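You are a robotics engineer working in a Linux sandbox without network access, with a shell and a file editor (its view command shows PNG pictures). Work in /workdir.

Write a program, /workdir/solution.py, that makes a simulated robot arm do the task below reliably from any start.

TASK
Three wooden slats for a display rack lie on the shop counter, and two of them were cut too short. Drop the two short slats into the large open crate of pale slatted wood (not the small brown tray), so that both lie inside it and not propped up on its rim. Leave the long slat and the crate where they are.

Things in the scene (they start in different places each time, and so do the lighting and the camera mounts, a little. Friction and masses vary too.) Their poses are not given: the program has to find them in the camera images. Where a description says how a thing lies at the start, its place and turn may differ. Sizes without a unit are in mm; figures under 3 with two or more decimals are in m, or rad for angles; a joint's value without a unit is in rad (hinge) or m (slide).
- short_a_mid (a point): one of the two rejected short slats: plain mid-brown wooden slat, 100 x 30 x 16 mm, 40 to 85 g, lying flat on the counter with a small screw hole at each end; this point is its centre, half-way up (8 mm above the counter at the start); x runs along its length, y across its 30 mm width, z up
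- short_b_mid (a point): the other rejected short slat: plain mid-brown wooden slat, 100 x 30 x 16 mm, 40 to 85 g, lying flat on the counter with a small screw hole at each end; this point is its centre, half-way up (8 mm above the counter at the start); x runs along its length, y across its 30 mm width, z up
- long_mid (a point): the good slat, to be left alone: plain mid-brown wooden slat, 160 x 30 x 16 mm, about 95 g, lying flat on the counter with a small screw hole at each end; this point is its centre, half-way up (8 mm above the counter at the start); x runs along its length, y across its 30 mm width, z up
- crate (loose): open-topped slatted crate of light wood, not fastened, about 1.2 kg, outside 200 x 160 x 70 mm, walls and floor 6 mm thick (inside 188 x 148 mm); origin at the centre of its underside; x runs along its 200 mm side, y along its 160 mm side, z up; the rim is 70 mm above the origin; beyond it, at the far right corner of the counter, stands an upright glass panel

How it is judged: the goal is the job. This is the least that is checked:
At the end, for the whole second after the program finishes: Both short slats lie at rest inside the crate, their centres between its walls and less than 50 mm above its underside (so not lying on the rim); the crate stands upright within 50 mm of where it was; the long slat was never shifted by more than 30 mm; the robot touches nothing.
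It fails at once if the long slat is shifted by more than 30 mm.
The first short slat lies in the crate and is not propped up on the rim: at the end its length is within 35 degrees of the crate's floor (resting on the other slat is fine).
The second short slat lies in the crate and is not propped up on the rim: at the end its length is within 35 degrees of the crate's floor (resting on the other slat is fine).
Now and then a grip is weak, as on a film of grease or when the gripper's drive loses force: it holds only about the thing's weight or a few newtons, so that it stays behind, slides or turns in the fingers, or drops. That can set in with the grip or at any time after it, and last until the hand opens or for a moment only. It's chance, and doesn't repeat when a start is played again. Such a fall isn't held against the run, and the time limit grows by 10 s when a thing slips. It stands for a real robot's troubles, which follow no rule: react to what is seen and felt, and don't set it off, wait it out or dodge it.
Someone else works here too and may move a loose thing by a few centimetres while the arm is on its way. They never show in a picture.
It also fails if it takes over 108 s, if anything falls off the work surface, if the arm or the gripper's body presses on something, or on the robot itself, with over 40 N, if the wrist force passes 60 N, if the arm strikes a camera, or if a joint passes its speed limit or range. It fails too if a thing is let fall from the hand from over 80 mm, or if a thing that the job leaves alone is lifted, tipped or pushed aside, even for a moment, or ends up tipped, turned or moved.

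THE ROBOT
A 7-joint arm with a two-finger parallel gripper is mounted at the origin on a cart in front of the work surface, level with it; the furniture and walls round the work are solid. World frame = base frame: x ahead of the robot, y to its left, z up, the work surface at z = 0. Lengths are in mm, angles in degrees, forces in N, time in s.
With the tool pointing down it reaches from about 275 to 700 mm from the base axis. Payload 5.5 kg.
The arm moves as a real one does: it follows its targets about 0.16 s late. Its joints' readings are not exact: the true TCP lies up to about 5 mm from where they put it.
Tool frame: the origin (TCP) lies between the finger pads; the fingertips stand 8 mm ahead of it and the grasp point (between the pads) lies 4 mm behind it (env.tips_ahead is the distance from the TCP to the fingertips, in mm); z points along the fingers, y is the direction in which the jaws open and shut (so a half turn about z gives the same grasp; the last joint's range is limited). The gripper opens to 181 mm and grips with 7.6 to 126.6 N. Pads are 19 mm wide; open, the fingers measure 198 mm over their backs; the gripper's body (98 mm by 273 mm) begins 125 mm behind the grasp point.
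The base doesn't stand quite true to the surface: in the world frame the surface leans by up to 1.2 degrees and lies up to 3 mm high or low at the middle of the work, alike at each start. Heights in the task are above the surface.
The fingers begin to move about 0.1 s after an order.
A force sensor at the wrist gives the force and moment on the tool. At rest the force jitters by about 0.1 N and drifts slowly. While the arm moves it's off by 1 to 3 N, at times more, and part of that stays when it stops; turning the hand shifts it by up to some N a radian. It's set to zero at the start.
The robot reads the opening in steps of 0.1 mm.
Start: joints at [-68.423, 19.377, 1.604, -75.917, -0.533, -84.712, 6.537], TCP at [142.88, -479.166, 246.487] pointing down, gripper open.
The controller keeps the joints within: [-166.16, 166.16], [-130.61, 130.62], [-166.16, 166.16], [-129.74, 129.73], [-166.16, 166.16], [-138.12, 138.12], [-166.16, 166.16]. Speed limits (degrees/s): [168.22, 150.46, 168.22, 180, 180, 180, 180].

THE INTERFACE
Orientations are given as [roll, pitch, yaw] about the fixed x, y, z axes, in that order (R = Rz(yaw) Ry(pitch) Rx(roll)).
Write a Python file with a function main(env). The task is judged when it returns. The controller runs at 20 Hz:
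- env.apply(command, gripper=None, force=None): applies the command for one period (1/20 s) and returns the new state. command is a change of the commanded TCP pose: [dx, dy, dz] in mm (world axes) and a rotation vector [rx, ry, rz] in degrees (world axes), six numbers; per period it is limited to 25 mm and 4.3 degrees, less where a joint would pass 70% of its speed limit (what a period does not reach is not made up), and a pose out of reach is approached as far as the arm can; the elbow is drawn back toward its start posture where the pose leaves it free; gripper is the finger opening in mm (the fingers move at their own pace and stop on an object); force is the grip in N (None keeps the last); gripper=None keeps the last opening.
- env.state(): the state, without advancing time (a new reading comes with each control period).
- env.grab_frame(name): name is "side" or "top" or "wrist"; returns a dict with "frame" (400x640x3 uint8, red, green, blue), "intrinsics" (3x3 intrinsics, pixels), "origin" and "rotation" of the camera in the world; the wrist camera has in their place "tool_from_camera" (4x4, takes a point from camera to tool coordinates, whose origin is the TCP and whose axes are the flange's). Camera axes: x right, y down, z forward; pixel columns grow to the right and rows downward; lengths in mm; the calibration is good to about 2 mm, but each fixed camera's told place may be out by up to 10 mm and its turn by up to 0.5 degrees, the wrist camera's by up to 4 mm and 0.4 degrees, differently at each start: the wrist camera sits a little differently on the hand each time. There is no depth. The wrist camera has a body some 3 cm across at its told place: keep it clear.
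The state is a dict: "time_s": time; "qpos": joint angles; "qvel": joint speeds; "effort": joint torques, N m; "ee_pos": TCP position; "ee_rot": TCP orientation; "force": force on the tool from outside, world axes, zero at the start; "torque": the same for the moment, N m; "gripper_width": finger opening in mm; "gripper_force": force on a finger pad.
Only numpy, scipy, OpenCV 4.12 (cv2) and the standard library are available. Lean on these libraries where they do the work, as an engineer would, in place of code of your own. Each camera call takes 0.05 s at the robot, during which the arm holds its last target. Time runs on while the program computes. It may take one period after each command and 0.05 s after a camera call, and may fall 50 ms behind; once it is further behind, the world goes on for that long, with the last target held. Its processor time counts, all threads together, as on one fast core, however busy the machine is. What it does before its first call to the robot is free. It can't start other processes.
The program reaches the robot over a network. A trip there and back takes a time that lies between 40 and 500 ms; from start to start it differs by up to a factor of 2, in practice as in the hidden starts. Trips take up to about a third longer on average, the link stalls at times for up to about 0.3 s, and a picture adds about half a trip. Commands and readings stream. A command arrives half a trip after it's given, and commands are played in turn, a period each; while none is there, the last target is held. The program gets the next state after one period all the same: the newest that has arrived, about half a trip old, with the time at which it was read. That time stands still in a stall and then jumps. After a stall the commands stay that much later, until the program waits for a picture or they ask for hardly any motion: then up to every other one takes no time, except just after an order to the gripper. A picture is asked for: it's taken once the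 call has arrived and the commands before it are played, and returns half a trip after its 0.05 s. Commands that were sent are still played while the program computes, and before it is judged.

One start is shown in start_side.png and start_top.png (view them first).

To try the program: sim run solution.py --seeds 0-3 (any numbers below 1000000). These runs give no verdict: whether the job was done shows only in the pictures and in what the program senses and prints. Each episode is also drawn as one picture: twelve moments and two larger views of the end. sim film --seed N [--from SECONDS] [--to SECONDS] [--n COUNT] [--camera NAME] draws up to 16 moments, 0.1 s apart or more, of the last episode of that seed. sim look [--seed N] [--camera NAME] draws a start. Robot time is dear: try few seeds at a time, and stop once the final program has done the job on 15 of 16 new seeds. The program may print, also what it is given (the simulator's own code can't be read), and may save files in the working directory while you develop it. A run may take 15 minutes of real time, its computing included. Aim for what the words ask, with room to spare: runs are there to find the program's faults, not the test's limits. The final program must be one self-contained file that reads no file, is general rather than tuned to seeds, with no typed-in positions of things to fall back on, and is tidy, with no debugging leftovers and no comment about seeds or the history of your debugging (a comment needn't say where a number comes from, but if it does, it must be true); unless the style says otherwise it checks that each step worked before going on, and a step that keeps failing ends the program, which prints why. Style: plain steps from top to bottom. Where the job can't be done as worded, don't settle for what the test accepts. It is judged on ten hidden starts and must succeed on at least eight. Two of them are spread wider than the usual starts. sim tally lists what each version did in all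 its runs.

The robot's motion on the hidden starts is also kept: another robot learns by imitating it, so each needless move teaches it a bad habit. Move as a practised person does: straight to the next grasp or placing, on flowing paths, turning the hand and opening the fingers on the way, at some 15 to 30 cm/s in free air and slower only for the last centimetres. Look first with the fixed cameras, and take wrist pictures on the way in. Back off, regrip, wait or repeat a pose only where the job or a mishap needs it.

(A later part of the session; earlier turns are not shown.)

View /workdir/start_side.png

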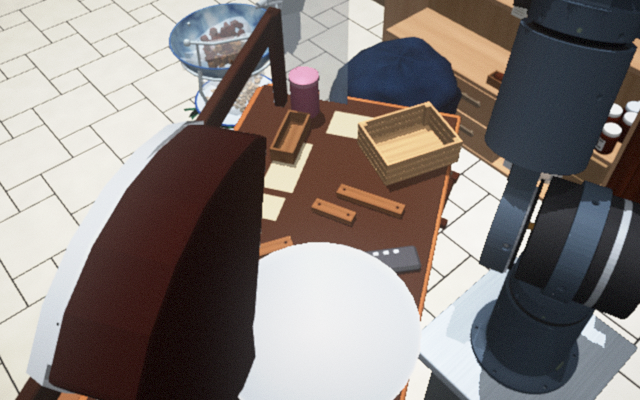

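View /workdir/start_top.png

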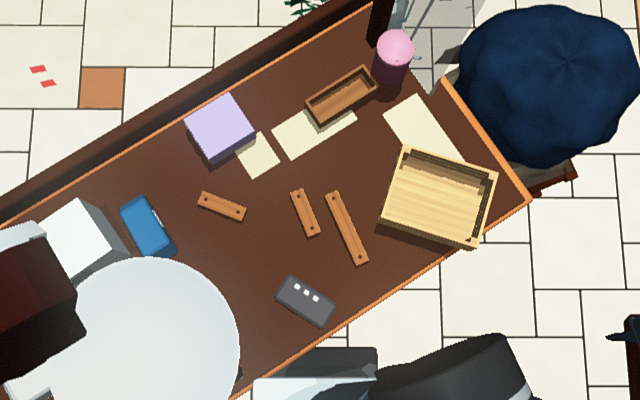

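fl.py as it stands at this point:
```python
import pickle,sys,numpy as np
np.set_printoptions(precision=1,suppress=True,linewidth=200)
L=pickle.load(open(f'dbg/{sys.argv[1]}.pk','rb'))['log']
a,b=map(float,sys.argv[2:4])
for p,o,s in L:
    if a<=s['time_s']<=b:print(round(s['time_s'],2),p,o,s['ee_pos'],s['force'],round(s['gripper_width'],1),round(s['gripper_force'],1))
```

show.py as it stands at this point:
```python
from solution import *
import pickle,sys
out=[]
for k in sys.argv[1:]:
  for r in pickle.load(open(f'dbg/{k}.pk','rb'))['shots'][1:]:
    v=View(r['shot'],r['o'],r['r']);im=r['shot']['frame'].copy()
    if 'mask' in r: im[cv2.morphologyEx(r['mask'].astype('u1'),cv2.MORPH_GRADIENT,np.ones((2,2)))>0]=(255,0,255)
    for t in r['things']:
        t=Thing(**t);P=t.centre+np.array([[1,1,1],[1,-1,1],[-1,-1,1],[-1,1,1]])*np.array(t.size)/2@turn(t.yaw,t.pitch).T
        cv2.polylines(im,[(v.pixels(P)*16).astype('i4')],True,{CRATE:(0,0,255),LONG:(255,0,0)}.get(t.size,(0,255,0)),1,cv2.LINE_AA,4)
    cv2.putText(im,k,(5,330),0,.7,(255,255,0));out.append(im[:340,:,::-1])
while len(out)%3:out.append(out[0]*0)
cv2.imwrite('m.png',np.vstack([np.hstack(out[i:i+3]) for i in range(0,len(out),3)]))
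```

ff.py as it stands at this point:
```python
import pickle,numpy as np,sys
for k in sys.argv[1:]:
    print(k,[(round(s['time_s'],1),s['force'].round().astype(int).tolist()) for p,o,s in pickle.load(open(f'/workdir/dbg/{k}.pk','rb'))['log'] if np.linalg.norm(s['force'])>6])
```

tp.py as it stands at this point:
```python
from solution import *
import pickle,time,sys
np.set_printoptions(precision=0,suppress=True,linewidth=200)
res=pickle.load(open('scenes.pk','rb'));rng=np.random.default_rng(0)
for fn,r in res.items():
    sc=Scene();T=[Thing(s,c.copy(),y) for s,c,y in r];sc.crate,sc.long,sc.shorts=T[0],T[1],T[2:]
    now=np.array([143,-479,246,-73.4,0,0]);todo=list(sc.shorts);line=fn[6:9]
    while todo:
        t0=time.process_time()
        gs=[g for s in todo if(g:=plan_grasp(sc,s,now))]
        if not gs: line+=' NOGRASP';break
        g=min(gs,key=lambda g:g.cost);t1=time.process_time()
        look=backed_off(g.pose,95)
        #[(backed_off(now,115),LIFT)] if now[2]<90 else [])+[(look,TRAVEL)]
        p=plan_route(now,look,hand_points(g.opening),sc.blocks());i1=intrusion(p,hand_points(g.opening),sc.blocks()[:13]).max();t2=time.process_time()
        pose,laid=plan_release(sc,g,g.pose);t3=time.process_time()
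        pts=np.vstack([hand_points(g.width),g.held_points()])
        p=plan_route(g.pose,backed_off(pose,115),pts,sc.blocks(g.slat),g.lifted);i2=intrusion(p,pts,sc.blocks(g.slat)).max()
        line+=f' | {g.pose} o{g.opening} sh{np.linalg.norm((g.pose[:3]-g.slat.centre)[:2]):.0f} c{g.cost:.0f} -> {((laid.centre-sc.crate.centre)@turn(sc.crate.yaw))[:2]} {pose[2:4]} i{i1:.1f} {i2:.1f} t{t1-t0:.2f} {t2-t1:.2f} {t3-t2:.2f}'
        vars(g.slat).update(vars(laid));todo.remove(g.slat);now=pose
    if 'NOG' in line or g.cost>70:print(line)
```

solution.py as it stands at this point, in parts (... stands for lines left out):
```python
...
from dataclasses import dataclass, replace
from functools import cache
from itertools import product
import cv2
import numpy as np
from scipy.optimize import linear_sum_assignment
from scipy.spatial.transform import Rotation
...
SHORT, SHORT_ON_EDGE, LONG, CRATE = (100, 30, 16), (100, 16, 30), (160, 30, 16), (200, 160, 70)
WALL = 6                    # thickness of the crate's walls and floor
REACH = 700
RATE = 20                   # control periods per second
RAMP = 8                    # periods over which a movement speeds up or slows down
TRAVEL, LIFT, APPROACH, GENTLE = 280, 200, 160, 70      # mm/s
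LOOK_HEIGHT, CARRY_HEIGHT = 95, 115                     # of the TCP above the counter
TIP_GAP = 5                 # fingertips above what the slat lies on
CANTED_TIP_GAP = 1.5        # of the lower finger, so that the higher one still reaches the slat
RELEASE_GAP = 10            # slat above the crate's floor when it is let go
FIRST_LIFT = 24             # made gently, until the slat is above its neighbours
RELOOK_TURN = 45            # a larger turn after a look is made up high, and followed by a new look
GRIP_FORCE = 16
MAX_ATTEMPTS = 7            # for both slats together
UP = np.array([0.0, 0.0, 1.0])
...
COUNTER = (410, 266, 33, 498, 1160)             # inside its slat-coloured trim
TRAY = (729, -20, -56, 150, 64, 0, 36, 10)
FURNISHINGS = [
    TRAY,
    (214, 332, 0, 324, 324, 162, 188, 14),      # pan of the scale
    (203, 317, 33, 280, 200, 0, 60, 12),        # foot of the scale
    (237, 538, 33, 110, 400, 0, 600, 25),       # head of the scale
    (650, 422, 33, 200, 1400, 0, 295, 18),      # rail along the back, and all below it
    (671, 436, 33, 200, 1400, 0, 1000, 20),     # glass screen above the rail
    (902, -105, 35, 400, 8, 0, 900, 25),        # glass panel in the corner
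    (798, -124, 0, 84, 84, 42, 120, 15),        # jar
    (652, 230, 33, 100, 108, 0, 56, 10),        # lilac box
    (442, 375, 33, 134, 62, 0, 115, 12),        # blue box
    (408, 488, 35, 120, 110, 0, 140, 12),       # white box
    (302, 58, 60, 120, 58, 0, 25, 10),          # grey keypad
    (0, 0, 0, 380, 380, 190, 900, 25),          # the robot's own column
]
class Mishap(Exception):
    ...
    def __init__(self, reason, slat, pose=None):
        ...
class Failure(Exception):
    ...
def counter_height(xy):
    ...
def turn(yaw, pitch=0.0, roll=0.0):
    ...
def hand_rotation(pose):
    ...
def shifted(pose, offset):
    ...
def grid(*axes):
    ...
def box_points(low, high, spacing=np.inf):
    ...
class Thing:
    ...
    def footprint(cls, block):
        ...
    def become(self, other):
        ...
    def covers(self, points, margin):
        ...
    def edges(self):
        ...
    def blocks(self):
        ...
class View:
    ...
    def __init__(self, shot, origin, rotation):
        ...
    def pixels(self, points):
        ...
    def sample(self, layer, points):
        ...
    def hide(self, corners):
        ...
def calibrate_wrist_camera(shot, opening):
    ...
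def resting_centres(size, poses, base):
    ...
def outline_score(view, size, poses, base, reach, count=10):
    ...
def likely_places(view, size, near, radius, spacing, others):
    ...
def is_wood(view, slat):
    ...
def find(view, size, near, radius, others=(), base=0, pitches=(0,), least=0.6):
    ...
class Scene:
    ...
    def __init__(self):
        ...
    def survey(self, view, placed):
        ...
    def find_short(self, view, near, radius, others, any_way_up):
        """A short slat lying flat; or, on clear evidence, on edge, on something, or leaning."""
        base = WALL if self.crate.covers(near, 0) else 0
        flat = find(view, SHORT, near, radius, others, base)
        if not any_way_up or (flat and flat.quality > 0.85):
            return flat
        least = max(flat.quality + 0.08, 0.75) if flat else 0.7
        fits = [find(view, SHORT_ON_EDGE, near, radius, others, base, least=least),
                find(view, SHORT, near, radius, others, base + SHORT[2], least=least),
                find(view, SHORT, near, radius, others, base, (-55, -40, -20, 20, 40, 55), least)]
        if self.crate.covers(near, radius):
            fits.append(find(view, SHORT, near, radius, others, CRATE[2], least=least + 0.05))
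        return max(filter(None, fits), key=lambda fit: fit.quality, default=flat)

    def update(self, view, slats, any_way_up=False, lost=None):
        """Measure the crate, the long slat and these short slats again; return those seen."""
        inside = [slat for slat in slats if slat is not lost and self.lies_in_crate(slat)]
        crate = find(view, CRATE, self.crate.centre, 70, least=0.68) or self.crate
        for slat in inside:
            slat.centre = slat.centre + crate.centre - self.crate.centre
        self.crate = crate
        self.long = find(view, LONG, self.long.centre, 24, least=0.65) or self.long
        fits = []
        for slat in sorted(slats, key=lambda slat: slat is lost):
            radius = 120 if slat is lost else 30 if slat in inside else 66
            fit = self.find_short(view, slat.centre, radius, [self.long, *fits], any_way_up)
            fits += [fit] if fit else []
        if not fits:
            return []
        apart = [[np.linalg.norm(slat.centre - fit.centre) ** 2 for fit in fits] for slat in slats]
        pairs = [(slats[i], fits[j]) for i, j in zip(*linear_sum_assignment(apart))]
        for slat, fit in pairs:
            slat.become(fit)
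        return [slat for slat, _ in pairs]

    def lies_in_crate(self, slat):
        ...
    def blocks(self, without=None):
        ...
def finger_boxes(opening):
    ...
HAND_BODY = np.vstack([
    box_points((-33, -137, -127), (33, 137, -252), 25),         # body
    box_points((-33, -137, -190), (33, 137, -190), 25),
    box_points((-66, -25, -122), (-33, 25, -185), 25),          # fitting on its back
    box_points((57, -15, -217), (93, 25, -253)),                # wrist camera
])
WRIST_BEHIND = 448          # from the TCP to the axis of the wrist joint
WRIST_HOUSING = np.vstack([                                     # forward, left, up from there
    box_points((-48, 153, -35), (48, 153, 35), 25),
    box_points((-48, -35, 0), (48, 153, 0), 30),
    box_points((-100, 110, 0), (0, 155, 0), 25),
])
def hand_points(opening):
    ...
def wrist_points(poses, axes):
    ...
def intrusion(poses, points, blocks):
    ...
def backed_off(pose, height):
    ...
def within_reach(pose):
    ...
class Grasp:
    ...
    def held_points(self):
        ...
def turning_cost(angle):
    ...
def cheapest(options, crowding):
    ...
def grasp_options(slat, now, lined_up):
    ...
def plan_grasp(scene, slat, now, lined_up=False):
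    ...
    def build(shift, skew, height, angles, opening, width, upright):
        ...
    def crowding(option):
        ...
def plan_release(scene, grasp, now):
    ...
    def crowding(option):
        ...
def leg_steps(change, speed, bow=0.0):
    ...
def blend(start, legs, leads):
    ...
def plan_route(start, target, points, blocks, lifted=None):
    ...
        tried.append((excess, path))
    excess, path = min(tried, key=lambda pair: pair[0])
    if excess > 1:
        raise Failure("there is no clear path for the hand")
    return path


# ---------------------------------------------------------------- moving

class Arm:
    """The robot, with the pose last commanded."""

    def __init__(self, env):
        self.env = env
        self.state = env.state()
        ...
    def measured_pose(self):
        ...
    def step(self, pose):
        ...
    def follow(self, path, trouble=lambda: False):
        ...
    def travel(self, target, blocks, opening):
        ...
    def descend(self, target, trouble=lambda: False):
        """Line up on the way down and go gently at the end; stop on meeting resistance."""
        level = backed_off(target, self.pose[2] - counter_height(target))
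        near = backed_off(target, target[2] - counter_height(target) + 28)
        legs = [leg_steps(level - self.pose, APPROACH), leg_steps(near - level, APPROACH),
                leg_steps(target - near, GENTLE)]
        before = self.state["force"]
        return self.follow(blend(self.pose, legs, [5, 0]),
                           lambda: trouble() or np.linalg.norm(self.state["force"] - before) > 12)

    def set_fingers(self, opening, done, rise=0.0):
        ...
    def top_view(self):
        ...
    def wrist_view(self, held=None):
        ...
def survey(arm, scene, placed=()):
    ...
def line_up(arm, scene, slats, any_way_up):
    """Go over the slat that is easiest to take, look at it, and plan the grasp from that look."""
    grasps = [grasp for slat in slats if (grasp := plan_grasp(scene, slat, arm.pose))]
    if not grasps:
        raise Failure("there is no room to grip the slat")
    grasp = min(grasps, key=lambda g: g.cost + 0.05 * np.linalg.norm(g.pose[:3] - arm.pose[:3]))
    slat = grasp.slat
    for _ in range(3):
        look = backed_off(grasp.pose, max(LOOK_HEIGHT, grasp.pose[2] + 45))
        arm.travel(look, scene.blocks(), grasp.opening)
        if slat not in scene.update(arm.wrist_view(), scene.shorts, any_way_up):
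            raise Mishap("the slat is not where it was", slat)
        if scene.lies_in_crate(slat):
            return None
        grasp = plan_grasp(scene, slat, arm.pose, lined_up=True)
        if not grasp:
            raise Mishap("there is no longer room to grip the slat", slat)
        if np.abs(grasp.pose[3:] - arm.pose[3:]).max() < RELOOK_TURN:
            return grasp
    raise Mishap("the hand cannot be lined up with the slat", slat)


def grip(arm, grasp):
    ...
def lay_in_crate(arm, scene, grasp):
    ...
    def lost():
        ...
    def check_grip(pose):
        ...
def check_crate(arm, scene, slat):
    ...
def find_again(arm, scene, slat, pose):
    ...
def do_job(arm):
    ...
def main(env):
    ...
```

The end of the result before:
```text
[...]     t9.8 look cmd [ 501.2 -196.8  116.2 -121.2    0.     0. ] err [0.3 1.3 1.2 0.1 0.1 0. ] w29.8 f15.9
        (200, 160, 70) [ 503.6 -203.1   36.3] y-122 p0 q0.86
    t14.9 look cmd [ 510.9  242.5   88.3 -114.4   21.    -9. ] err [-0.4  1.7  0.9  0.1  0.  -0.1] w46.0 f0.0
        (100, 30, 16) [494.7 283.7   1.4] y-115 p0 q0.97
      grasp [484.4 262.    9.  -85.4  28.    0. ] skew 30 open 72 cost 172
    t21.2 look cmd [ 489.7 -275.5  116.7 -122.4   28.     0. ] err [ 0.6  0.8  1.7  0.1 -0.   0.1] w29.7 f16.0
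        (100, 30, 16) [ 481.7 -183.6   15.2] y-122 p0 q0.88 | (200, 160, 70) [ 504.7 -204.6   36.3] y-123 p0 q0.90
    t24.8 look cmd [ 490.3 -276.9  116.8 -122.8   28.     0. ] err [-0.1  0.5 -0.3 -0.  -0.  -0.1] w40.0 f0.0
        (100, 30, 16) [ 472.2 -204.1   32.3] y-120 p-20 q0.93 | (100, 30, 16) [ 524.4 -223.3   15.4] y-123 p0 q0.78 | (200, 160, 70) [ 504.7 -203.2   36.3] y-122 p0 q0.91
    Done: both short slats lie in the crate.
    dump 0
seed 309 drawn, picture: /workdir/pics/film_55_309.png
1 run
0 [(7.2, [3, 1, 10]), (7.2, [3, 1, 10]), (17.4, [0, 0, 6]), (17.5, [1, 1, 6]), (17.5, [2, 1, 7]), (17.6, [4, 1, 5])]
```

```bash
cd /workdir && python3 fl.py 0 15 18.6; python3 show.py 0
```

View /workdir/m.png

View /workdir/pics/film_55_309.png

```text
15.34 [ 510.8  242.5   88.3 -114.3   21.    -9. ] 72 [510.8 242.4  88.6] [0.1 0.2 0.2] 46.0 0.0
15.41 [ 510.5  242.2   88.3 -113.9   21.1   -8.9] 72 [510.9 242.3  88.6] [ 0.1  0.1 -0. ] 46.0 0.0
15.45 [ 509.8  241.4   88.3 -113.    21.3   -8.6] 72 [510.9 242.3  88.6] [ 0.1  0.1 -0. ] 46.0 0.0
15.51 [ 508.5  240.2   88.3 -111.4   21.7   -8.1] 72 [510.9 242.3  88.6] [0.  0.2 0.2] 46.0 0.0
15.55 [ 506.7  238.5   88.2 -109.1   22.3   -7.4] 72 [510.9 242.3  88.6] [-0.   0.2  0.1] 46.0 0.0
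15.6 [ 504.4  236.7   87.3 -106.2   23.    -6.5] 72 [510.9 242.3  88.6] [0.1 0.  0.2] 46.0 0.0
15.62 [ 501.8  235.4   85.2 -103.1   23.7   -5.5] 72 [510.9 242.3  88.6] [0.1 0.2 0.1] 46.0 0.0
15.7 [499.1 234.8  81.5 -99.9  24.5  -4.5] 72 [510.9 242.3  88.6] [0.1 0.1 0.1] 46.0 0.0
15.75 [496.3 235.1  76.3 -96.7  25.3  -3.5] 72 [510.9 242.2  88.6] [0.  0.1 0.1] 46.0 0.0
15.81 [493.5 236.1  69.8 -93.5  26.   -2.5] 72 [510.9 242.2  88.6] [0.  0.2 0.2] 46.8 0.0
15.86 [490.9 237.7  62.7 -90.7  26.7  -1.6] 72 [510.9 242.2  88.7] [0.  0.3 0.1] 53.4 0.0
15.9 [488.8 239.7  55.4 -88.4  27.3  -0.9] 72 [510.9 242.4  88.8] [-0.   0.1  0.2] 61.0 0.0
15.96 [487.2 242.1  48.6 -86.8  27.7  -0.4] 72 [510.8 242.9  88.9] [-0.1  1.2 -0.1] 68.8 0.0
16.0 [486.2 244.6  42.5 -85.9  27.9  -0.1] 72 [511.3 242.7  89.1] [-0.5  1.6  0.2] 70.6 0.0
16.03 [485.7 247.1  37.3 -85.5  28.   -0. ] 72 [512.  241.7  89.1] [0.8 1.  0.2] 71.4 0.0
16.11 [485.4 249.3  32.9 -85.4  28.    0. ] 72 [510.7 238.3  87.6] [ 0.5 -0.3  0.3] 71.8 0.0
16.16 [485.3 251.2  29.3 -85.4  28.    0. ] 72 [508.4 236.6  86. ] [-0.1 -0.3  0.1] 72.0 0.0
16.19 [485.1 253.   26.1 -85.4  28.    0. ] 72 [506.8 235.9  84.6] [-0.2 -0.1  0.6] 72.0 0.0
16.25 [485.  254.6  23.  -85.4  28.    0. ] 72 [504.3 235.3  81.7] [ 0.1 -0.1  0.1] 72.0 0.0
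16.31 [484.9 256.2  19.9 -85.4  28.    0. ] 72 [502.4 235.5  78.2] [-0.3 -0.9  0.7] 72.0 0.0
16.35 [484.7 257.9  16.9 -85.4  28.    0. ] 72 [501.  235.9  74.5] [ 0.  -0.8  1.2] 72.0 0.0
16.41 [484.6 259.3  14.1 -85.4  28.    0. ] 72 [498.7 237.2  67.5] [ 0.2 -0.2  1.1] 72.0 0.0
16.45 [484.5 260.5  11.9 -85.4  28.    0. ] 72 [497.  238.5  61.8] [-0.2 -0.6  1. ] 72.0 0.0
16.51 [484.5 261.3  10.3 -85.4  28.    0. ] 72 [494.8 240.8  53.5] [-0.2  0.2 -0.5] 72.0 0.0
16.52 [484.4 261.8   9.4 -85.4  28.    0. ] 72 [494.3 241.6  51.3] [ 0.2 -0.3 -0. ] 72.0 0.0
16.61 [484.4 262.    9.1 -85.4  28.    0. ] 72 [492.5 244.8  41.3] [-0.6 -0.6 -1. ] 72.0 0.0
16.66 [484.4 262.    9.  -85.4  28.    0. ] 72 [492.  246.   36.3] [ 0.6 -0.8 -0.8] 72.0 0.0
16.71 [484.4 262.    9.2 -85.4  28.    0. ] 16 [490.9 247.6  32.1] [ 0.4 -0.8 -0.4] 72.0 0.0
16.75 [484.4 262.    9.3 -85.4  28.    0. ] 16 [489.8 249.4  29.1] [ 0.  -0.4 -0.7] 72.0 0.0
16.79 [484.4 262.    9.5 -85.4  28.    0. ] 16 [488.9 251.5  26.5] [ 0.3 -0.4 -0.5] 72.0 0.0
16.85 [484.4 262.    9.7 -85.4  28.    0. ] 16 [487.7 254.4  23. ] [ 0.3 -0.1 -0.3] 72.0 0.0
16.91 [484.4 262.    9.8 -85.4  28.    0. ] 16 [486.7 257.   20. ] [-0.  -0.4 -0. ] 72.0 0.0
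16.96 [484.4 262.   10.  -85.4  28.    0. ] 16 [486.1 259.2  17.6] [ 0.1 -0.4 -0.2] 72.0 0.0
17.01 [484.4 262.   10.2 -85.4  28.    0. ] 16 [485.4 261.2  15.3] [ 0.2 -0.2 -0. ] 72.0 0.0
17.05 [484.4 262.   10.4 -85.4  28.    0. ] 16 [484.8 262.7  13.7] [-0.2  0.7 -0.4] 72.0 0.0
17.11 [484.4 262.   10.5 -85.4  28.    0. ] 16 [484.3 263.7  11.9] [-0.4  0.6 -0.3] 72.0 0.0
17.16 [484.4 262.   10.7 -85.4  28.    0. ] 16 [484.  263.5  10.7] [ 0.3  0.5 -0. ] 72.0 0.0
17.21 [484.4 262.   10.9 -85.4  28.    0. ] 16 [483.9 263.   10. ] [-0.1  0.3  0. ] 71.7 0.0
17.26 [484.4 262.   11.  -85.4  28.    0. ] 16 [483.8 262.4   9.7] [-0.1  0.2 -0. ] 66.0 0.0
17.31 [484.4 262.   11.2 -85.4  28.    0. ] 16 [483.7 261.9   9.6] [-0.   0.2  0.1] 56.8 0.0
17.34 [484.4 262.   11.4 -85.4  28.    0. ] 16 [483.7 261.7   9.5] [-0.   0.2 -0.1] 50.1 0.0
17.41 [484.4 262.   11.5 -85.4  28.    0. ] 16 [483.6 261.6   9.5] [-0.   0.4  6. ] 37.3 13.2
17.46 [484.4 262.   11.7 -85.4  28.    0. ] 16 [483.5 261.6   9.5] [1.  1.  6.3] 36.4 13.2
17.5 [484.4 262.   11.9 -85.4  28.    0. ] 16 [483.4 261.6   9.5] [1.9 1.5 6.8] 36.3 13.2
17.56 [484.4 262.   12.1 -85.4  28.    0. ] 16 [483.4 261.5   9.5] [4.1 0.7 4.7] 34.2 7.9
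17.6 [484.4 262.   12.2 -85.4  28.    0. ] 16 [483.1 261.1   9.4] [1.6 0.7 1.3] 29.7 16.0
17.66 [484.4 262.   12.3 -85.4  28.    0. ] 16 [482.3 260.9   9.3] [ 0.1  0.1 -0.1] 29.8 16.0
17.69 [484.4 262.   12.7 -85.4  28.    0. ] 16 [482.1 260.9   9.4] [-0.   0.2 -0.5] 29.8 16.0
17.76 [484.4 262.   13.7 -85.4  28.    0. ] 16 [482.6 261.    9.9] [ 0.   0.2 -0.7] 29.7 16.0
17.8 [484.4 262.   15.4 -85.4  28.    0. ] 16 [483.1 261.2  10.3] [ 0.2 -0.1 -0.6] 29.7 16.0
17.83 [484.4 262.   17.9 -85.4  28.    0. ] 16 [483.5 261.3  10.6] [ 0.3  0.1 -0.6] 29.7 16.0
17.91 [484.4 262.   21.  -85.4  28.    0. ] 16 [483.9 261.5  11.1] [-0.   0.3 -0.7] 29.7 16.0
17.96 [484.4 261.9  24.5 -85.4  28.    0. ] 16 [484.  261.5  11.4] [-0.1  0.3 -0.6] 29.7 16.0
18.01 [484.5 261.4  28.5 -85.4  28.    0. ] 16 [484.1 261.6  11.7] [-0.3  0.3 -0.6] 29.7 16.0
18.06 [484.6 260.1  33.4 -85.4  28.    0. ] 16 [484.2 261.6  11.9] [-0.1  0.3 -0.5] 29.7 16.0
18.1 [484.7 257.9  39.3 -85.4  28.    0. ] 16 [484.2 261.6  12.1] [-0.1  0.3 -0.4] 29.7 16.0
18.14 [485.  254.7  46.4 -85.4  28.    0. ] 16 [484.3 261.6  12.3] [ 0.   0.3 -0.4] 29.7 16.0
18.21 [485.3 250.7  54.2 -85.4  28.    0. ] 16 [484.3 261.7  12.6] [ 0.1  0.3 -0.4] 29.7 16.0
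18.25 [485.7 246.   62.5 -85.4  28.    0. ] 16 [484.2 261.7  12.8] [ 0.1  0.3 -0.5] 29.7 16.0
18.3 [486.  239.9  71.  -85.5  28.    0. ] 16 [483.9 261.7  13.1] [ 0.1  0.4 -0.4] 29.7 16.0
18.36 [486.4 231.5  79.5 -85.8  28.    0. ] 16 [483.2 261.6  13.6] [-0.1  0.5 -0.4] 29.7 16.0
18.41 [486.8 220.3  87.8 -86.4  28.    0. ] 16 [482.4 261.6  14.4] [-0.2  0.4 -1.1] 29.7 16.0
18.46 [487.1 206.4  95.4 -87.1  28.    0. ] 16 [481.9 261.6  16.3] [-0.4  0.4 -1.4] 29.7 16.0
18.5 [487.5 191.  101.6 -88.   28.    0. ] 16 [481.9 261.6  18.8] [-0.7  0.  -1.3] 29.7 16.0
18.52 [487.7 175.4 106.  -89.   28.    0. ] 16 [482.1 261.6  20.8] [-0.4  0.3 -1.4] 29.7 16.0
18.6 [487.8 160.3 108.7 -90.   28.    0. ] 16 [482.7 261.1  28.3] [ 0.1  0.1 -1.6] 29.7 16.0
```

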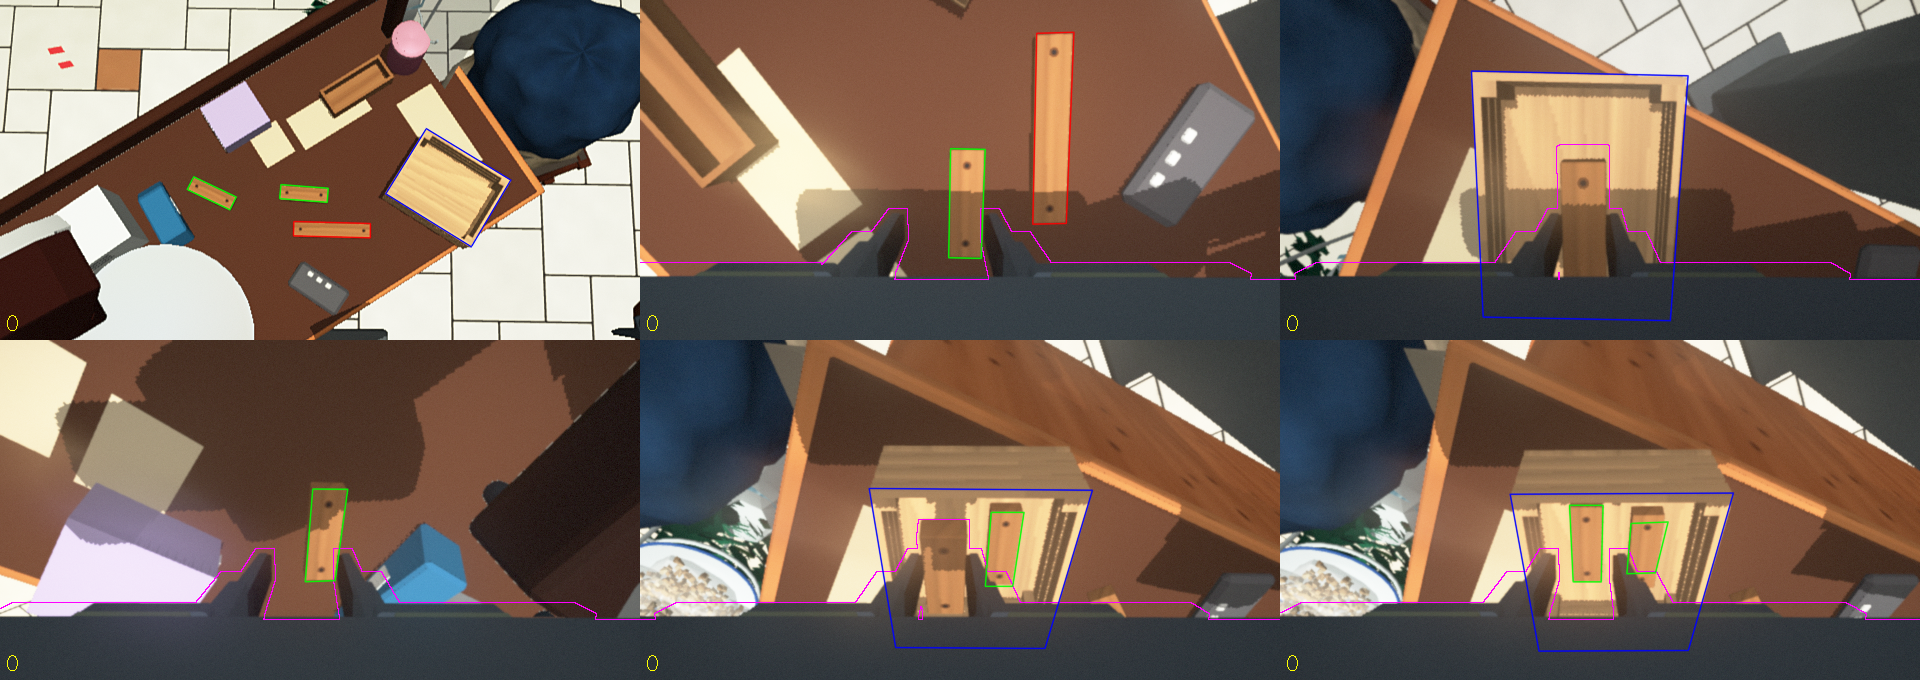

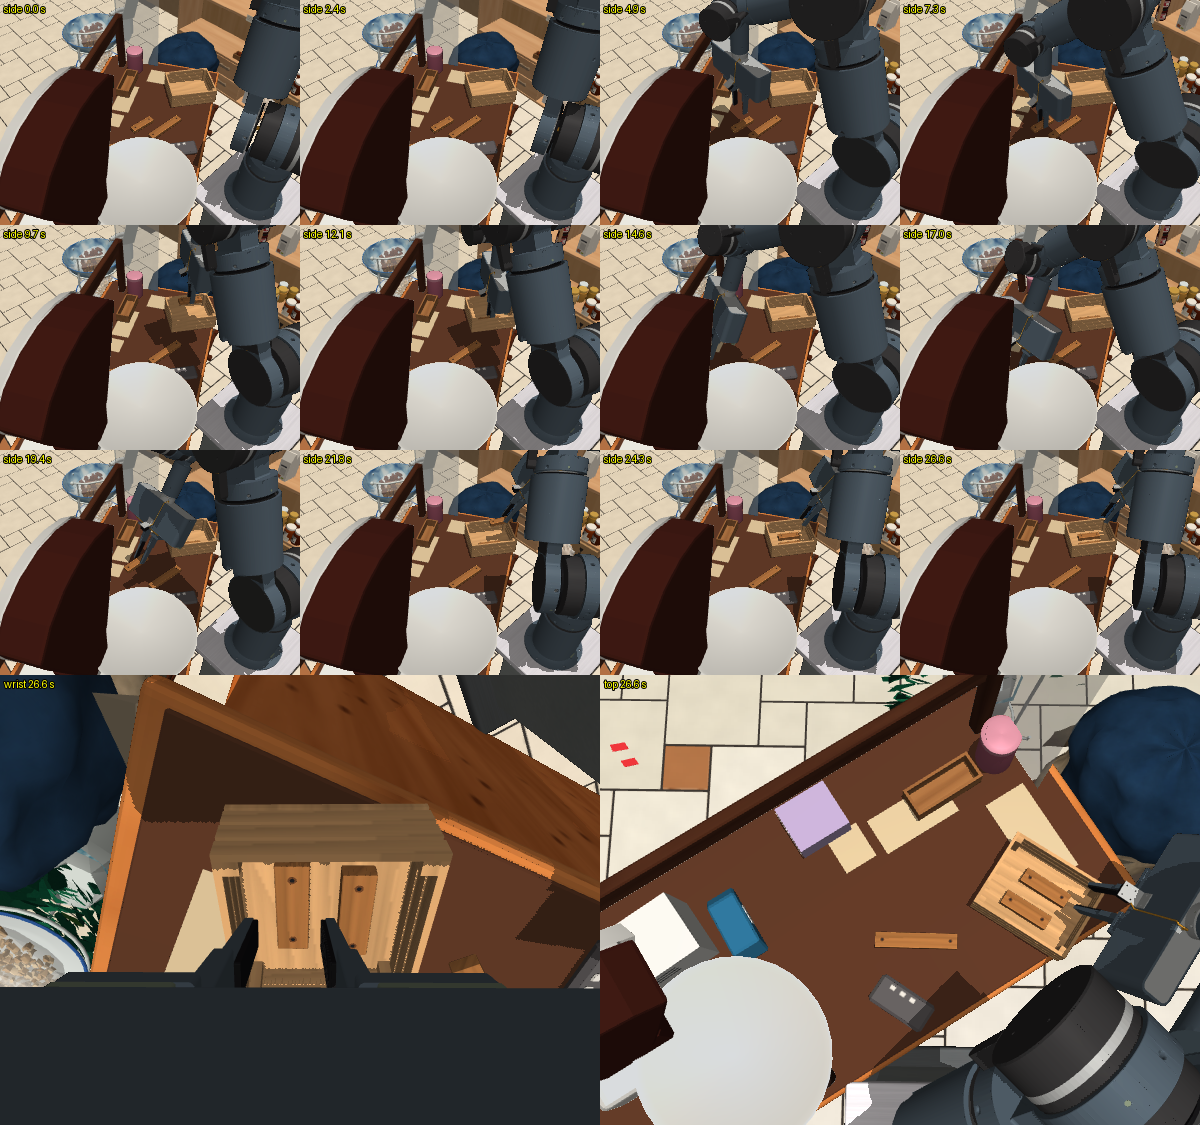

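```bash
cd /workdir && python3 - <<'E'
s=open('solution.py').read()
def rep(a,b):
    global s
    assert s.count(a)==1,a
    s=s.replace(a,b)
rep('''        return max(filter(None, fits), key=lambda fit: fit.quality, default=flat)
''','''        # Only a wall of the crate can keep a slat in it from lying down.
        fits = [fit for fit in fits if fit and (
            self.lies_in_crate(fit) or not self.crate.covers(fit.edges(), -WALL - 6).all())]
        return max(fits, key=lambda fit: fit.quality, default=flat)
''')
rep('''        for slat in inside:
            slat.centre = slat.centre + crate.centre - self.crate.centre
        self.crate = crate
        self.long = find(view, LONG, self.long.centre, 24, least=0.65) or self.long
''','''        long = find(view, LONG, self.long.centre, 24, least=0.65) or self.long
        for slat in slats:          # they go with the crate, or share the long slat's camera error
            before, after = (self.crate, crate) if slat in inside else (self.long, long)
            slat.centre = slat.centre + after.centre - before.centre
        self.crate, self.long = crate, long
''')
rep('''        """Line up on the way down and go gently at the end; stop on meeting resistance."""
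        level = backed_off(target, self.pose[2] - counter_height(target))
        near = backed_off(target, target[2] - counter_height(target) + 28)
        legs = [leg_steps(level - self.pose, APPROACH), leg_steps(near - level, APPROACH),
                leg_steps(target - near, GENTLE)]
        before = self.state["force"]
        return self.follow(blend(self.pose, legs, [5, 0]),
''','''        """Go down to the target; stop on meeting resistance."""
        before = self.state["force"]
        return self.follow(plan_descent(self.pose, target),
''')
rep('''# ---------------------------------------------------------------- moving
''','''def plan_descent(start, target):
    """Line up on the way down, and go gently at the end."""
    level = backed_off(target, start[2] - counter_height(target))
    near = backed_off(target, target[2] - counter_height(target) + 28)
    return blend(start, [leg_steps(level - start, APPROACH), leg_steps(near - level, APPROACH),
                         leg_steps(target - near, GENTLE)], [5, 0])


# ---------------------------------------------------------------- moving
''')
rep('''        if np.abs(grasp.pose[3:] - arm.pose[3:]).max() < RELOOK_TURN:
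            return grasp
''','''        way_down = plan_descent(arm.pose, grasp.pose)
        if (np.abs(grasp.pose[3:] - arm.pose[3:]).max() < RELOOK_TURN
                and intrusion(way_down, hand_points(grasp.opening), scene.blocks(slat)).max() < 1):
            return grasp
''')
open('solution.py','w').write(s)
t=open('tp.py').read().replace("vars(g.slat).update(vars(laid))","line+=f' k{g.held.yaw-g.slat.yaw:.0f} d{intrusion(plan_descent(look,g.pose),hand_points(g.opening),sc.blocks(g.slat)).max():.1f}';vars(g.slat).update(vars(laid))").replace("if 'NOG' in line or g.cost>70","if 'NOG' in line or g.cost>70 or fn[8]=='0'")
open('tp.py','w').write(t)
E
awk 'length>100{print FILENAME": "FNR": "$0}' solution.py; OMP_NUM_THREADS=1 python3 tp.py
```

```text
100 | [ 565.   17.   13. -116.    0.    0.] o56 sh0 c11 -> [ -0. -27.] [  30. -115.] i0.0 0.0 t0.10 0.01 0.02 k0 d0.0 | [ 481.  194.   16. -112.   35.    0.] o56 sh24 c77 -> [-20.  27.] [  32. -115.] i0.0 0.0 t0.08 0.01 0.02 k0 d0.0
104 | [ 456.  -21.   13. -145.    0.    0.] o56 sh0 c22 -> [ -0. -27.] [  30. -119.] i0.0 0.0 t0.12 0.01 0.02 k0 d0.0 | [522. 265.  16. -98.  35.   0.] o56 sh36 c97 -> [-20.  27.] [  32. -119.] i0.0 0.0 t0.09 0.01 0.02 k0 d0.0
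107 | [472.  47.  13. -80.   0.   0.] o56 sh0 c1 -> [-38.   0.] [ 29. -29.] i0.0 0.0 t0.22 0.01 0.02 k0 d0.0 | [371. 212.  15. -15.  21.   0.] o126 sh0 c129 -> [0. 0.] [50. 61.] i0.0 0.5 t0.16 0.01 0.06 k0 d0.4
109 | [ 450.  -42.   13. -108.    0.    0.] o56 sh0 c9 -> [ -0. -27.] [  28. -134.] i0.0 0.0 t0.04 0.01 0.02 k0 d0.0 | [477. 206.  13. -42.   0.   0.] o126 sh0 c71 -> [ 0. 27.] [ 29. -44.] i0.0 0.0 t0.06 0.01 0.02 k0 d0.0
110 | [ 422.   29.   13. -105.    0.    0.] o56 sh0 c8 -> [ -0. -27.] [  28. -113.] i0.0 0.0 t0.05 0.01 0.02 k0 d0.0 | [ 488.  226.   16. -100.   35.    0.] o56 sh0 c48 -> [-20.  27.] [  30. -113.] i0.0 0.0 t0.04 0.01 0.02 k0 d0.0
115 | [535. 182.  15. -89.  21.   0.] o56 sh0 c31 -> [  0. -27.] [  32. -109.] i0.0 0.0 t0.07 0.01 0.02 k0 d0.0 | [403. 214.  15. -35.  14.   0.] o126 sh0 c79 -> [ 0. 27.] [ 32. -19.] i0.0 0.0 t0.07 0.01 0.01 k0 d0.0
120 | [488.   5.  13. -95.   0.   0.] o56 sh0 c5 -> [-38.   0.] [ 29. -44.] i0.0 0.0 t0.03 0.01 0.02 k0 d0.0 | [ 505.  143.   13. -111.    0.    0.] o56 sh0 c20 -> [27.  0.] [ 30. -44.] i0.0 0.0 t0.02 0.01 0.02 k0 d0.0
122 | [ 466.   98.   14. -136.    7.    0.] o56 sh0 c28 -> [  0. -27.] [  31. -120.] i0.0 0.0 t0.08 0.01 0.02 k0 d0.0 | [438. 256.  14. -24.   7.   0.] o126 sh0 c96 -> [-0. 27.] [ 31. -30.] i0.1 0.0 t0.08 0.01 0.02 k0 d0.1
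125 | [ 449.  103.   14. -134.    7.    0.] o56 sh0 c27 -> [ -0. -27.] [  30. -100.] i0.0 0.0 t0.07 0.02 0.02 k0 d0.0 | [570. 159.  13.  12.   0.   0.] o126 sh0 c83 -> [ 0. 38.] [ 28. -10.] i0.0 0.0 t0.07 0.02 0.02 k0 d0.0
126 | [425. 193.  15. -83.  21.   0.] o56 sh0 c29 -> [  0. -27.] [  32. -124.] i0.0 0.0 t0.09 0.02 0.02 k0 d0.0 | [534. 160.  13.  32.   0.   0.] o126 sh0 c114 -> [ 0. 27.] [ 30. -34.] i0.0 0.0 t0.10 0.01 0.02 k0 d0.0
128 | [424.  19.  13. -79.   0.   0.] o56 sh0 c1 -> [ -0. -27.] [ 29. -89.] i0.0 0.0 t0.11 0.01 0.02 k0 d0.0 | [372. 228.  16. -29.  28.   0.] o126 sh0 c94 -> [-10.  25.] [  49. -157.] i0.0 0.2 t0.09 0.01 0.10 k0 d0.0
130 | [ 446.  115.   13. -103.    0.    0.] o56 sh0 c7 -> [  0. -27.] [  30. -123.] i0.0 0.0 t0.03 0.02 0.02 k0 d0.0 | [ 524.   -1.   13. -132.    0.    0.] o56 sh0 c2 -> [-0. 27.] [  30. -123.] i0.0 0.0 t0.02 0.01 0.02 k0 d0.0
131 | [414. 127.  13. -92.   0.   0.] o56 sh0 c4 -> [ -0. -27.] [  30. -100.] i0.0 0.0 t0.68 0.02 0.02 k0 d0.0 | [493. 264.  16. -87.  28.   0.] o72 sh36 c236 -> [ 0. 27.] [  32. -100.] i0.0 0.3 t0.62 0.01 0.02 k30 d0.2
140 | [ 464.   84.   13. -131.    0.    0.] o56 sh0 c16 -> [  0. -27.] [  30. -141.] i0.0 0.0 t0.26 0.01 0.02 k0 d0.0 | [501. 281.  13.  40.   0.   0.] o56 sh0 c200 -> [-0. 27.] [30. 39.] i0.8 0.8 t0.42 0.02 0.02 k0 d0.8
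142 | [504.  80.  13. -62.   0.   0.] o56 sh0 c2 -> [  0. -27.] [ 29. -95.] i0.0 0.0 t0.11 0.01 0.02 k0 d0.0 | [488. 217.  13. -27.   0.   0.] o126 sh0 c105 -> [-0. 27.] [29. -5.] i0.3 0.3 t0.10 0.01 0.02 k0 d0.3
143 | [ 540.   12.   13. -110.    0.    0.] o56 sh0 c9 -> [ -0. -27.] [  30. -122.] i0.0 0.0 t0.33 0.01 0.02 k0 d0.0 | [406. 159.  15. -96.  21.   0.] o72 sh24 c169 -> [ 0. 27.] [  32. -122.] i0.0 0.4 t0.34 0.01 0.02 k30 d0.0
150 | [ 496.   28.   14. -143.    7.    0.] o56 sh0 c30 -> [  0. -27.] [ 31. -99.] i0.0 0.0 t0.03 0.01 0.02 k0 d0.0 | [ 545.  157.   16. -140.   28.    0.] o56 sh0 c45 -> [-0. 27.] [ 32. -99.] i0.0 0.0 t0.03 0.01 0.02 k0 d0.0
151 | [554.  72.  13. -89.   0.   0.] o56 sh0 c3 -> [  0. -27.] [  29. -109.] i0.0 0.0 t0.15 0.01 0.02 k0 d0.0 | [420. 249.  15. -17.  14.   0.] o126 sh0 c137 -> [-0. 27.] [ 30. -19.] i0.2 0.0 t0.17 0.01 0.01 k0 d0.3
152 | [489. -36.  13. -44.   0.   0.] o126 sh0 c47 -> [  0. -38.] [29. -5.] i0.0 0.0 t0.06 0.01 0.01 k0 d0.0 | [514. 277.  16.  81. -35.   0.] o56 sh0 c74 -> [  0. -38.] [50. 85.] i0.0 0.0 t0.05 0.01 0.09 k0 d0.0
156 | [ 493.  153.   13. -119.    0.    0.] o56 sh0 c12 -> [  0. -27.] [  29. -127.] i0.0 0.0 t0.09 0.01 0.02 k0 d0.0 | [391. 203.  16. -90.  35.   0.] o56 sh24 c86 -> [-20.  27.] [  31. -127.] i0.0 0.4 t0.07 0.01 0.03 k0 d0.0
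```

```bash
cd /workdir && rm dbg/*; cat solution.py hooks.py > dev.py; sim run dev.py --seeds 143;  sim run dev.py --seeds 309; python3 ff.py 0 1; python3 show.py 0 1
```

View /workdir/m.png

```text
seed 143: ran (24.39 s, 1.88 s of it while the program computed)
  peaks (forces smoothed over 0.04 s; joint_speed as a share of its limit): {'wrist_N': 9.49, 'joint_speed': 0.3}
  printed:
    top (200, 160, 70) [ 550.8 -219.2   36. ] y-122 p0 q0.97 | (160, 30, 16) [418.9  31.7   6.5] y-84 p0 q0.98 | (100, 30, 16) [429.  166.9   4.1] y-126 p0 q0.98 | (100, 30, 16) [551.3  -2.1   5.4] y-111 p0 q0.98
    t5.0 look cmd [ 551.3   -2.1   92.4 -110.9    0.     0. ] err [ 0.1 -0.7  1.6  0.1 -0.   0.1] w55.9 f0.0
        (100, 30, 16) [550.6  -7.7   5.5] y-111 p0 q0.97 | (200, 160, 70) [ 548.4 -223.8   36.1] y-123 p0 q0.81 | (160, 30, 16) [420.1  25.5   6.6] y-85 p0 q0.96
      grasp [ 550.6   -7.7   10.5 -111.3    0.     0. ] skew 0 open 56 cost 0
    t9.2 look cmd [ 525.8 -209.1  116.1 -123.1    0.     0. ] err [-0.1 -0.2  1.4 -0.  -0.1  0.1] w29.8 f16.0
        (200, 160, 70) [ 547.  -223.4   36.1] y-123 p0 q0.93
    t14.1 look cmd [413.8 121.3  91.7 -96.3  14.    0. ] err [ 0.9 -0.5  1.8  0.  -0.1  0.2] w72.0 f0.0
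        (100, 30, 16) [426.8 161.8   4.2] y-127 p0 q0.94 | (160, 30, 16) [415.9  27.2   6.6] y-84 p0 q0.92
      grasp [412.3 142.7  10.8 -97.1  14.    0. ] skew 30 open 72 cost 149
    t19.3 look cmd [ 544.7 -276.   116.5 -123.3   14.     0. ] err [ 0.6  1.   2.   0.1 -0.   0.1] w32.5 f14.3
        (100, 30, 16) [ 526.6 -206.5   15.1] y-124 p0 q0.81 | (200, 160, 70) [ 547.9 -221.6   36. ] y-122 p0 q0.97
    t22.7 look cmd [ 547.  -274.2  116.5 -121.9   14.     0. ] err [-0.3  0.3 -0.4 -0.  -0.  -0.1] w40.0 f0.0
        (100, 30, 16) [ 569.7 -240.5   15.1] y-135 p0 q0.96 | (100, 30, 16) [ 525.4 -205.3   15.1] y-124 p0 q0.79 | (200, 160, 70) [ 546.5 -221.2   36.1] y-122 p0 q0.97
    Done: both short slats lie in the crate.
    dump 0
seed 143 drawn, picture: /workdir/pics/film_56_143.png
1 run
seed 309: ran (35.37 s, 2.54 s of it while the program computed)
  peaks (forces smoothed over 0.04 s; joint_speed as a share of its limit): {'wrist_N': 12.49, 'joint_speed': 0.28}
  printed:
    top (200, 160, 70) [ 524.3 -210.8   36.2] y-121 p0 q0.98 | (160, 30, 16) [438.6  21.5   6.4] y-90 p0 q0.98 | (100, 30, 16) [514.1  81.5   4.5] y-93 p0 q0.98 | (100, 30, 16) [511.2 275.6   1.3] y-114 p0 q0.98
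    t5.1 look cmd [514.1  81.5  91.5 -93.3   0.    0. ] err [ 0.6 -2.6  1.6 -0.  -0.2  0.2] w55.9 f0.0
        (100, 30, 16) [497.2  82.5   4.7] y-94 p0 q0.97 | (160, 30, 16) [421.   23.5   6.6] y-92 p0 q0.98
      grasp [497.2  82.5   9.7 -94.    0.    0. ] skew 0 open 56 cost 0
    t9.8 look cmd [ 501.2 -196.8  116.2 -121.2    0.     0. ] err [0.3 1.3 1.2 0.1 0.1 0. ] w29.8 f16.0
        (200, 160, 70) [ 503.5 -202.8   36.3] y-122 p0 q0.88
    t15.0 look cmd [494.1 211.4  88.8 -84.4  35.    0. ] err [ 0.   1.   1.4  0.2 -0.   0.1] w72.0 f0.0
        (100, 30, 16) [493.4 286.7   1.4] y-115 p0 q0.96
      grasp [488.3 275.9   9.2 -85.4  35.    0. ] skew 30 open 72 cost 167
    19.3 s: the fingers did not close on the slat; looking again
    t21.1 look cmd [493.8 206.5 108.6 -85.4  35.    0. ] err [-0.3  0.5  0.4  0.1 -0.   0. ] w72.0 f0.0
        (100, 30, 16) [486.4 282.4   1.5] y-105 p0 q0.97
    t22.9 look cmd [476.4 191.8  89.2 -90.4  35.    0. ] err [ 0.6 -0.1  0.7  0.1 -0.1  0. ] w58.9 f0.0
        (100, 30, 16) [487.5 283.5   1.5] y-105 p0 q0.98
      grasp [477.9 248.8   9.4 -90.4  35.    0. ] skew 15 open 59 cost 163
    t30.1 look cmd [ 486.7 -280.5  116.6 -122.1   35.     0. ] err [ 0.3  0.5  2.2  0.2 -0.1  0.1] w32.8 f13.5
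        (100, 30, 16) [ 486.9 -174.5   15. ] y-124 p0 q0.91 | (200, 160, 70) [ 505.2 -203.6   36.3] y-123 p0 q0.92 | (160, 30, 16) [422.   34.6   6.4] y-91 p0 q0.66
    t33.8 look cmd [ 487.4 -281.   116.6 -122.8   35.     0. ] err [-0.   0.5 -0.2 -0.  -0.  -0.1] w40.0 f0.0
        (100, 30, 16) [ 487.4 -172.2   15. ] y-123 p0 q0.86 | (100, 30, 16) [ 546.6 -204.7   14.8] y-139 p0 q0.94 | (200, 160, 70) [ 504.8 -202.2   36.3] y-122 p0 q0.91 | (160, 30, 16) [421.4  35.6   6.4] y-91 p0 q0.66
    Done: both short slats lie in the crate.
    dump 1
seed 309 drawn, picture: /workdir/pics/film_57_309.png
1 run
0 [(7.0, [2, 0, 8]), (7.1, [2, 0, 8]), (7.1, [2, 0, 9]), (7.2, [2, 0, 9]), (7.2, [2, 0, 8]), (16.2, [1, 1, 6]), (16.3, [2, 1, 10]), (16.4, [0, 1, 6])]
1 [(7.2, [3, 1, 11]), (7.2, [3, 1, 11]), (17.3, [0, 0, 8]), (17.4, [1, -1, 9]), (17.4, [2, 0, 9]), (17.5, [2, 1, 10]), (17.5, [3, 1, 10]), (17.6, [3, 2, 11]), (17.6, [4, 2, 12]), (17.7, [4, 1, 12]), (17.7, [4, 1, 12]), (17.8, [4, 1, 11]), (17.8, [4, 1, 11]), (17.9, [4, 1, 11]), (17.9, [3, 2, 10]), (18.0, [1, 2, 6])]
```

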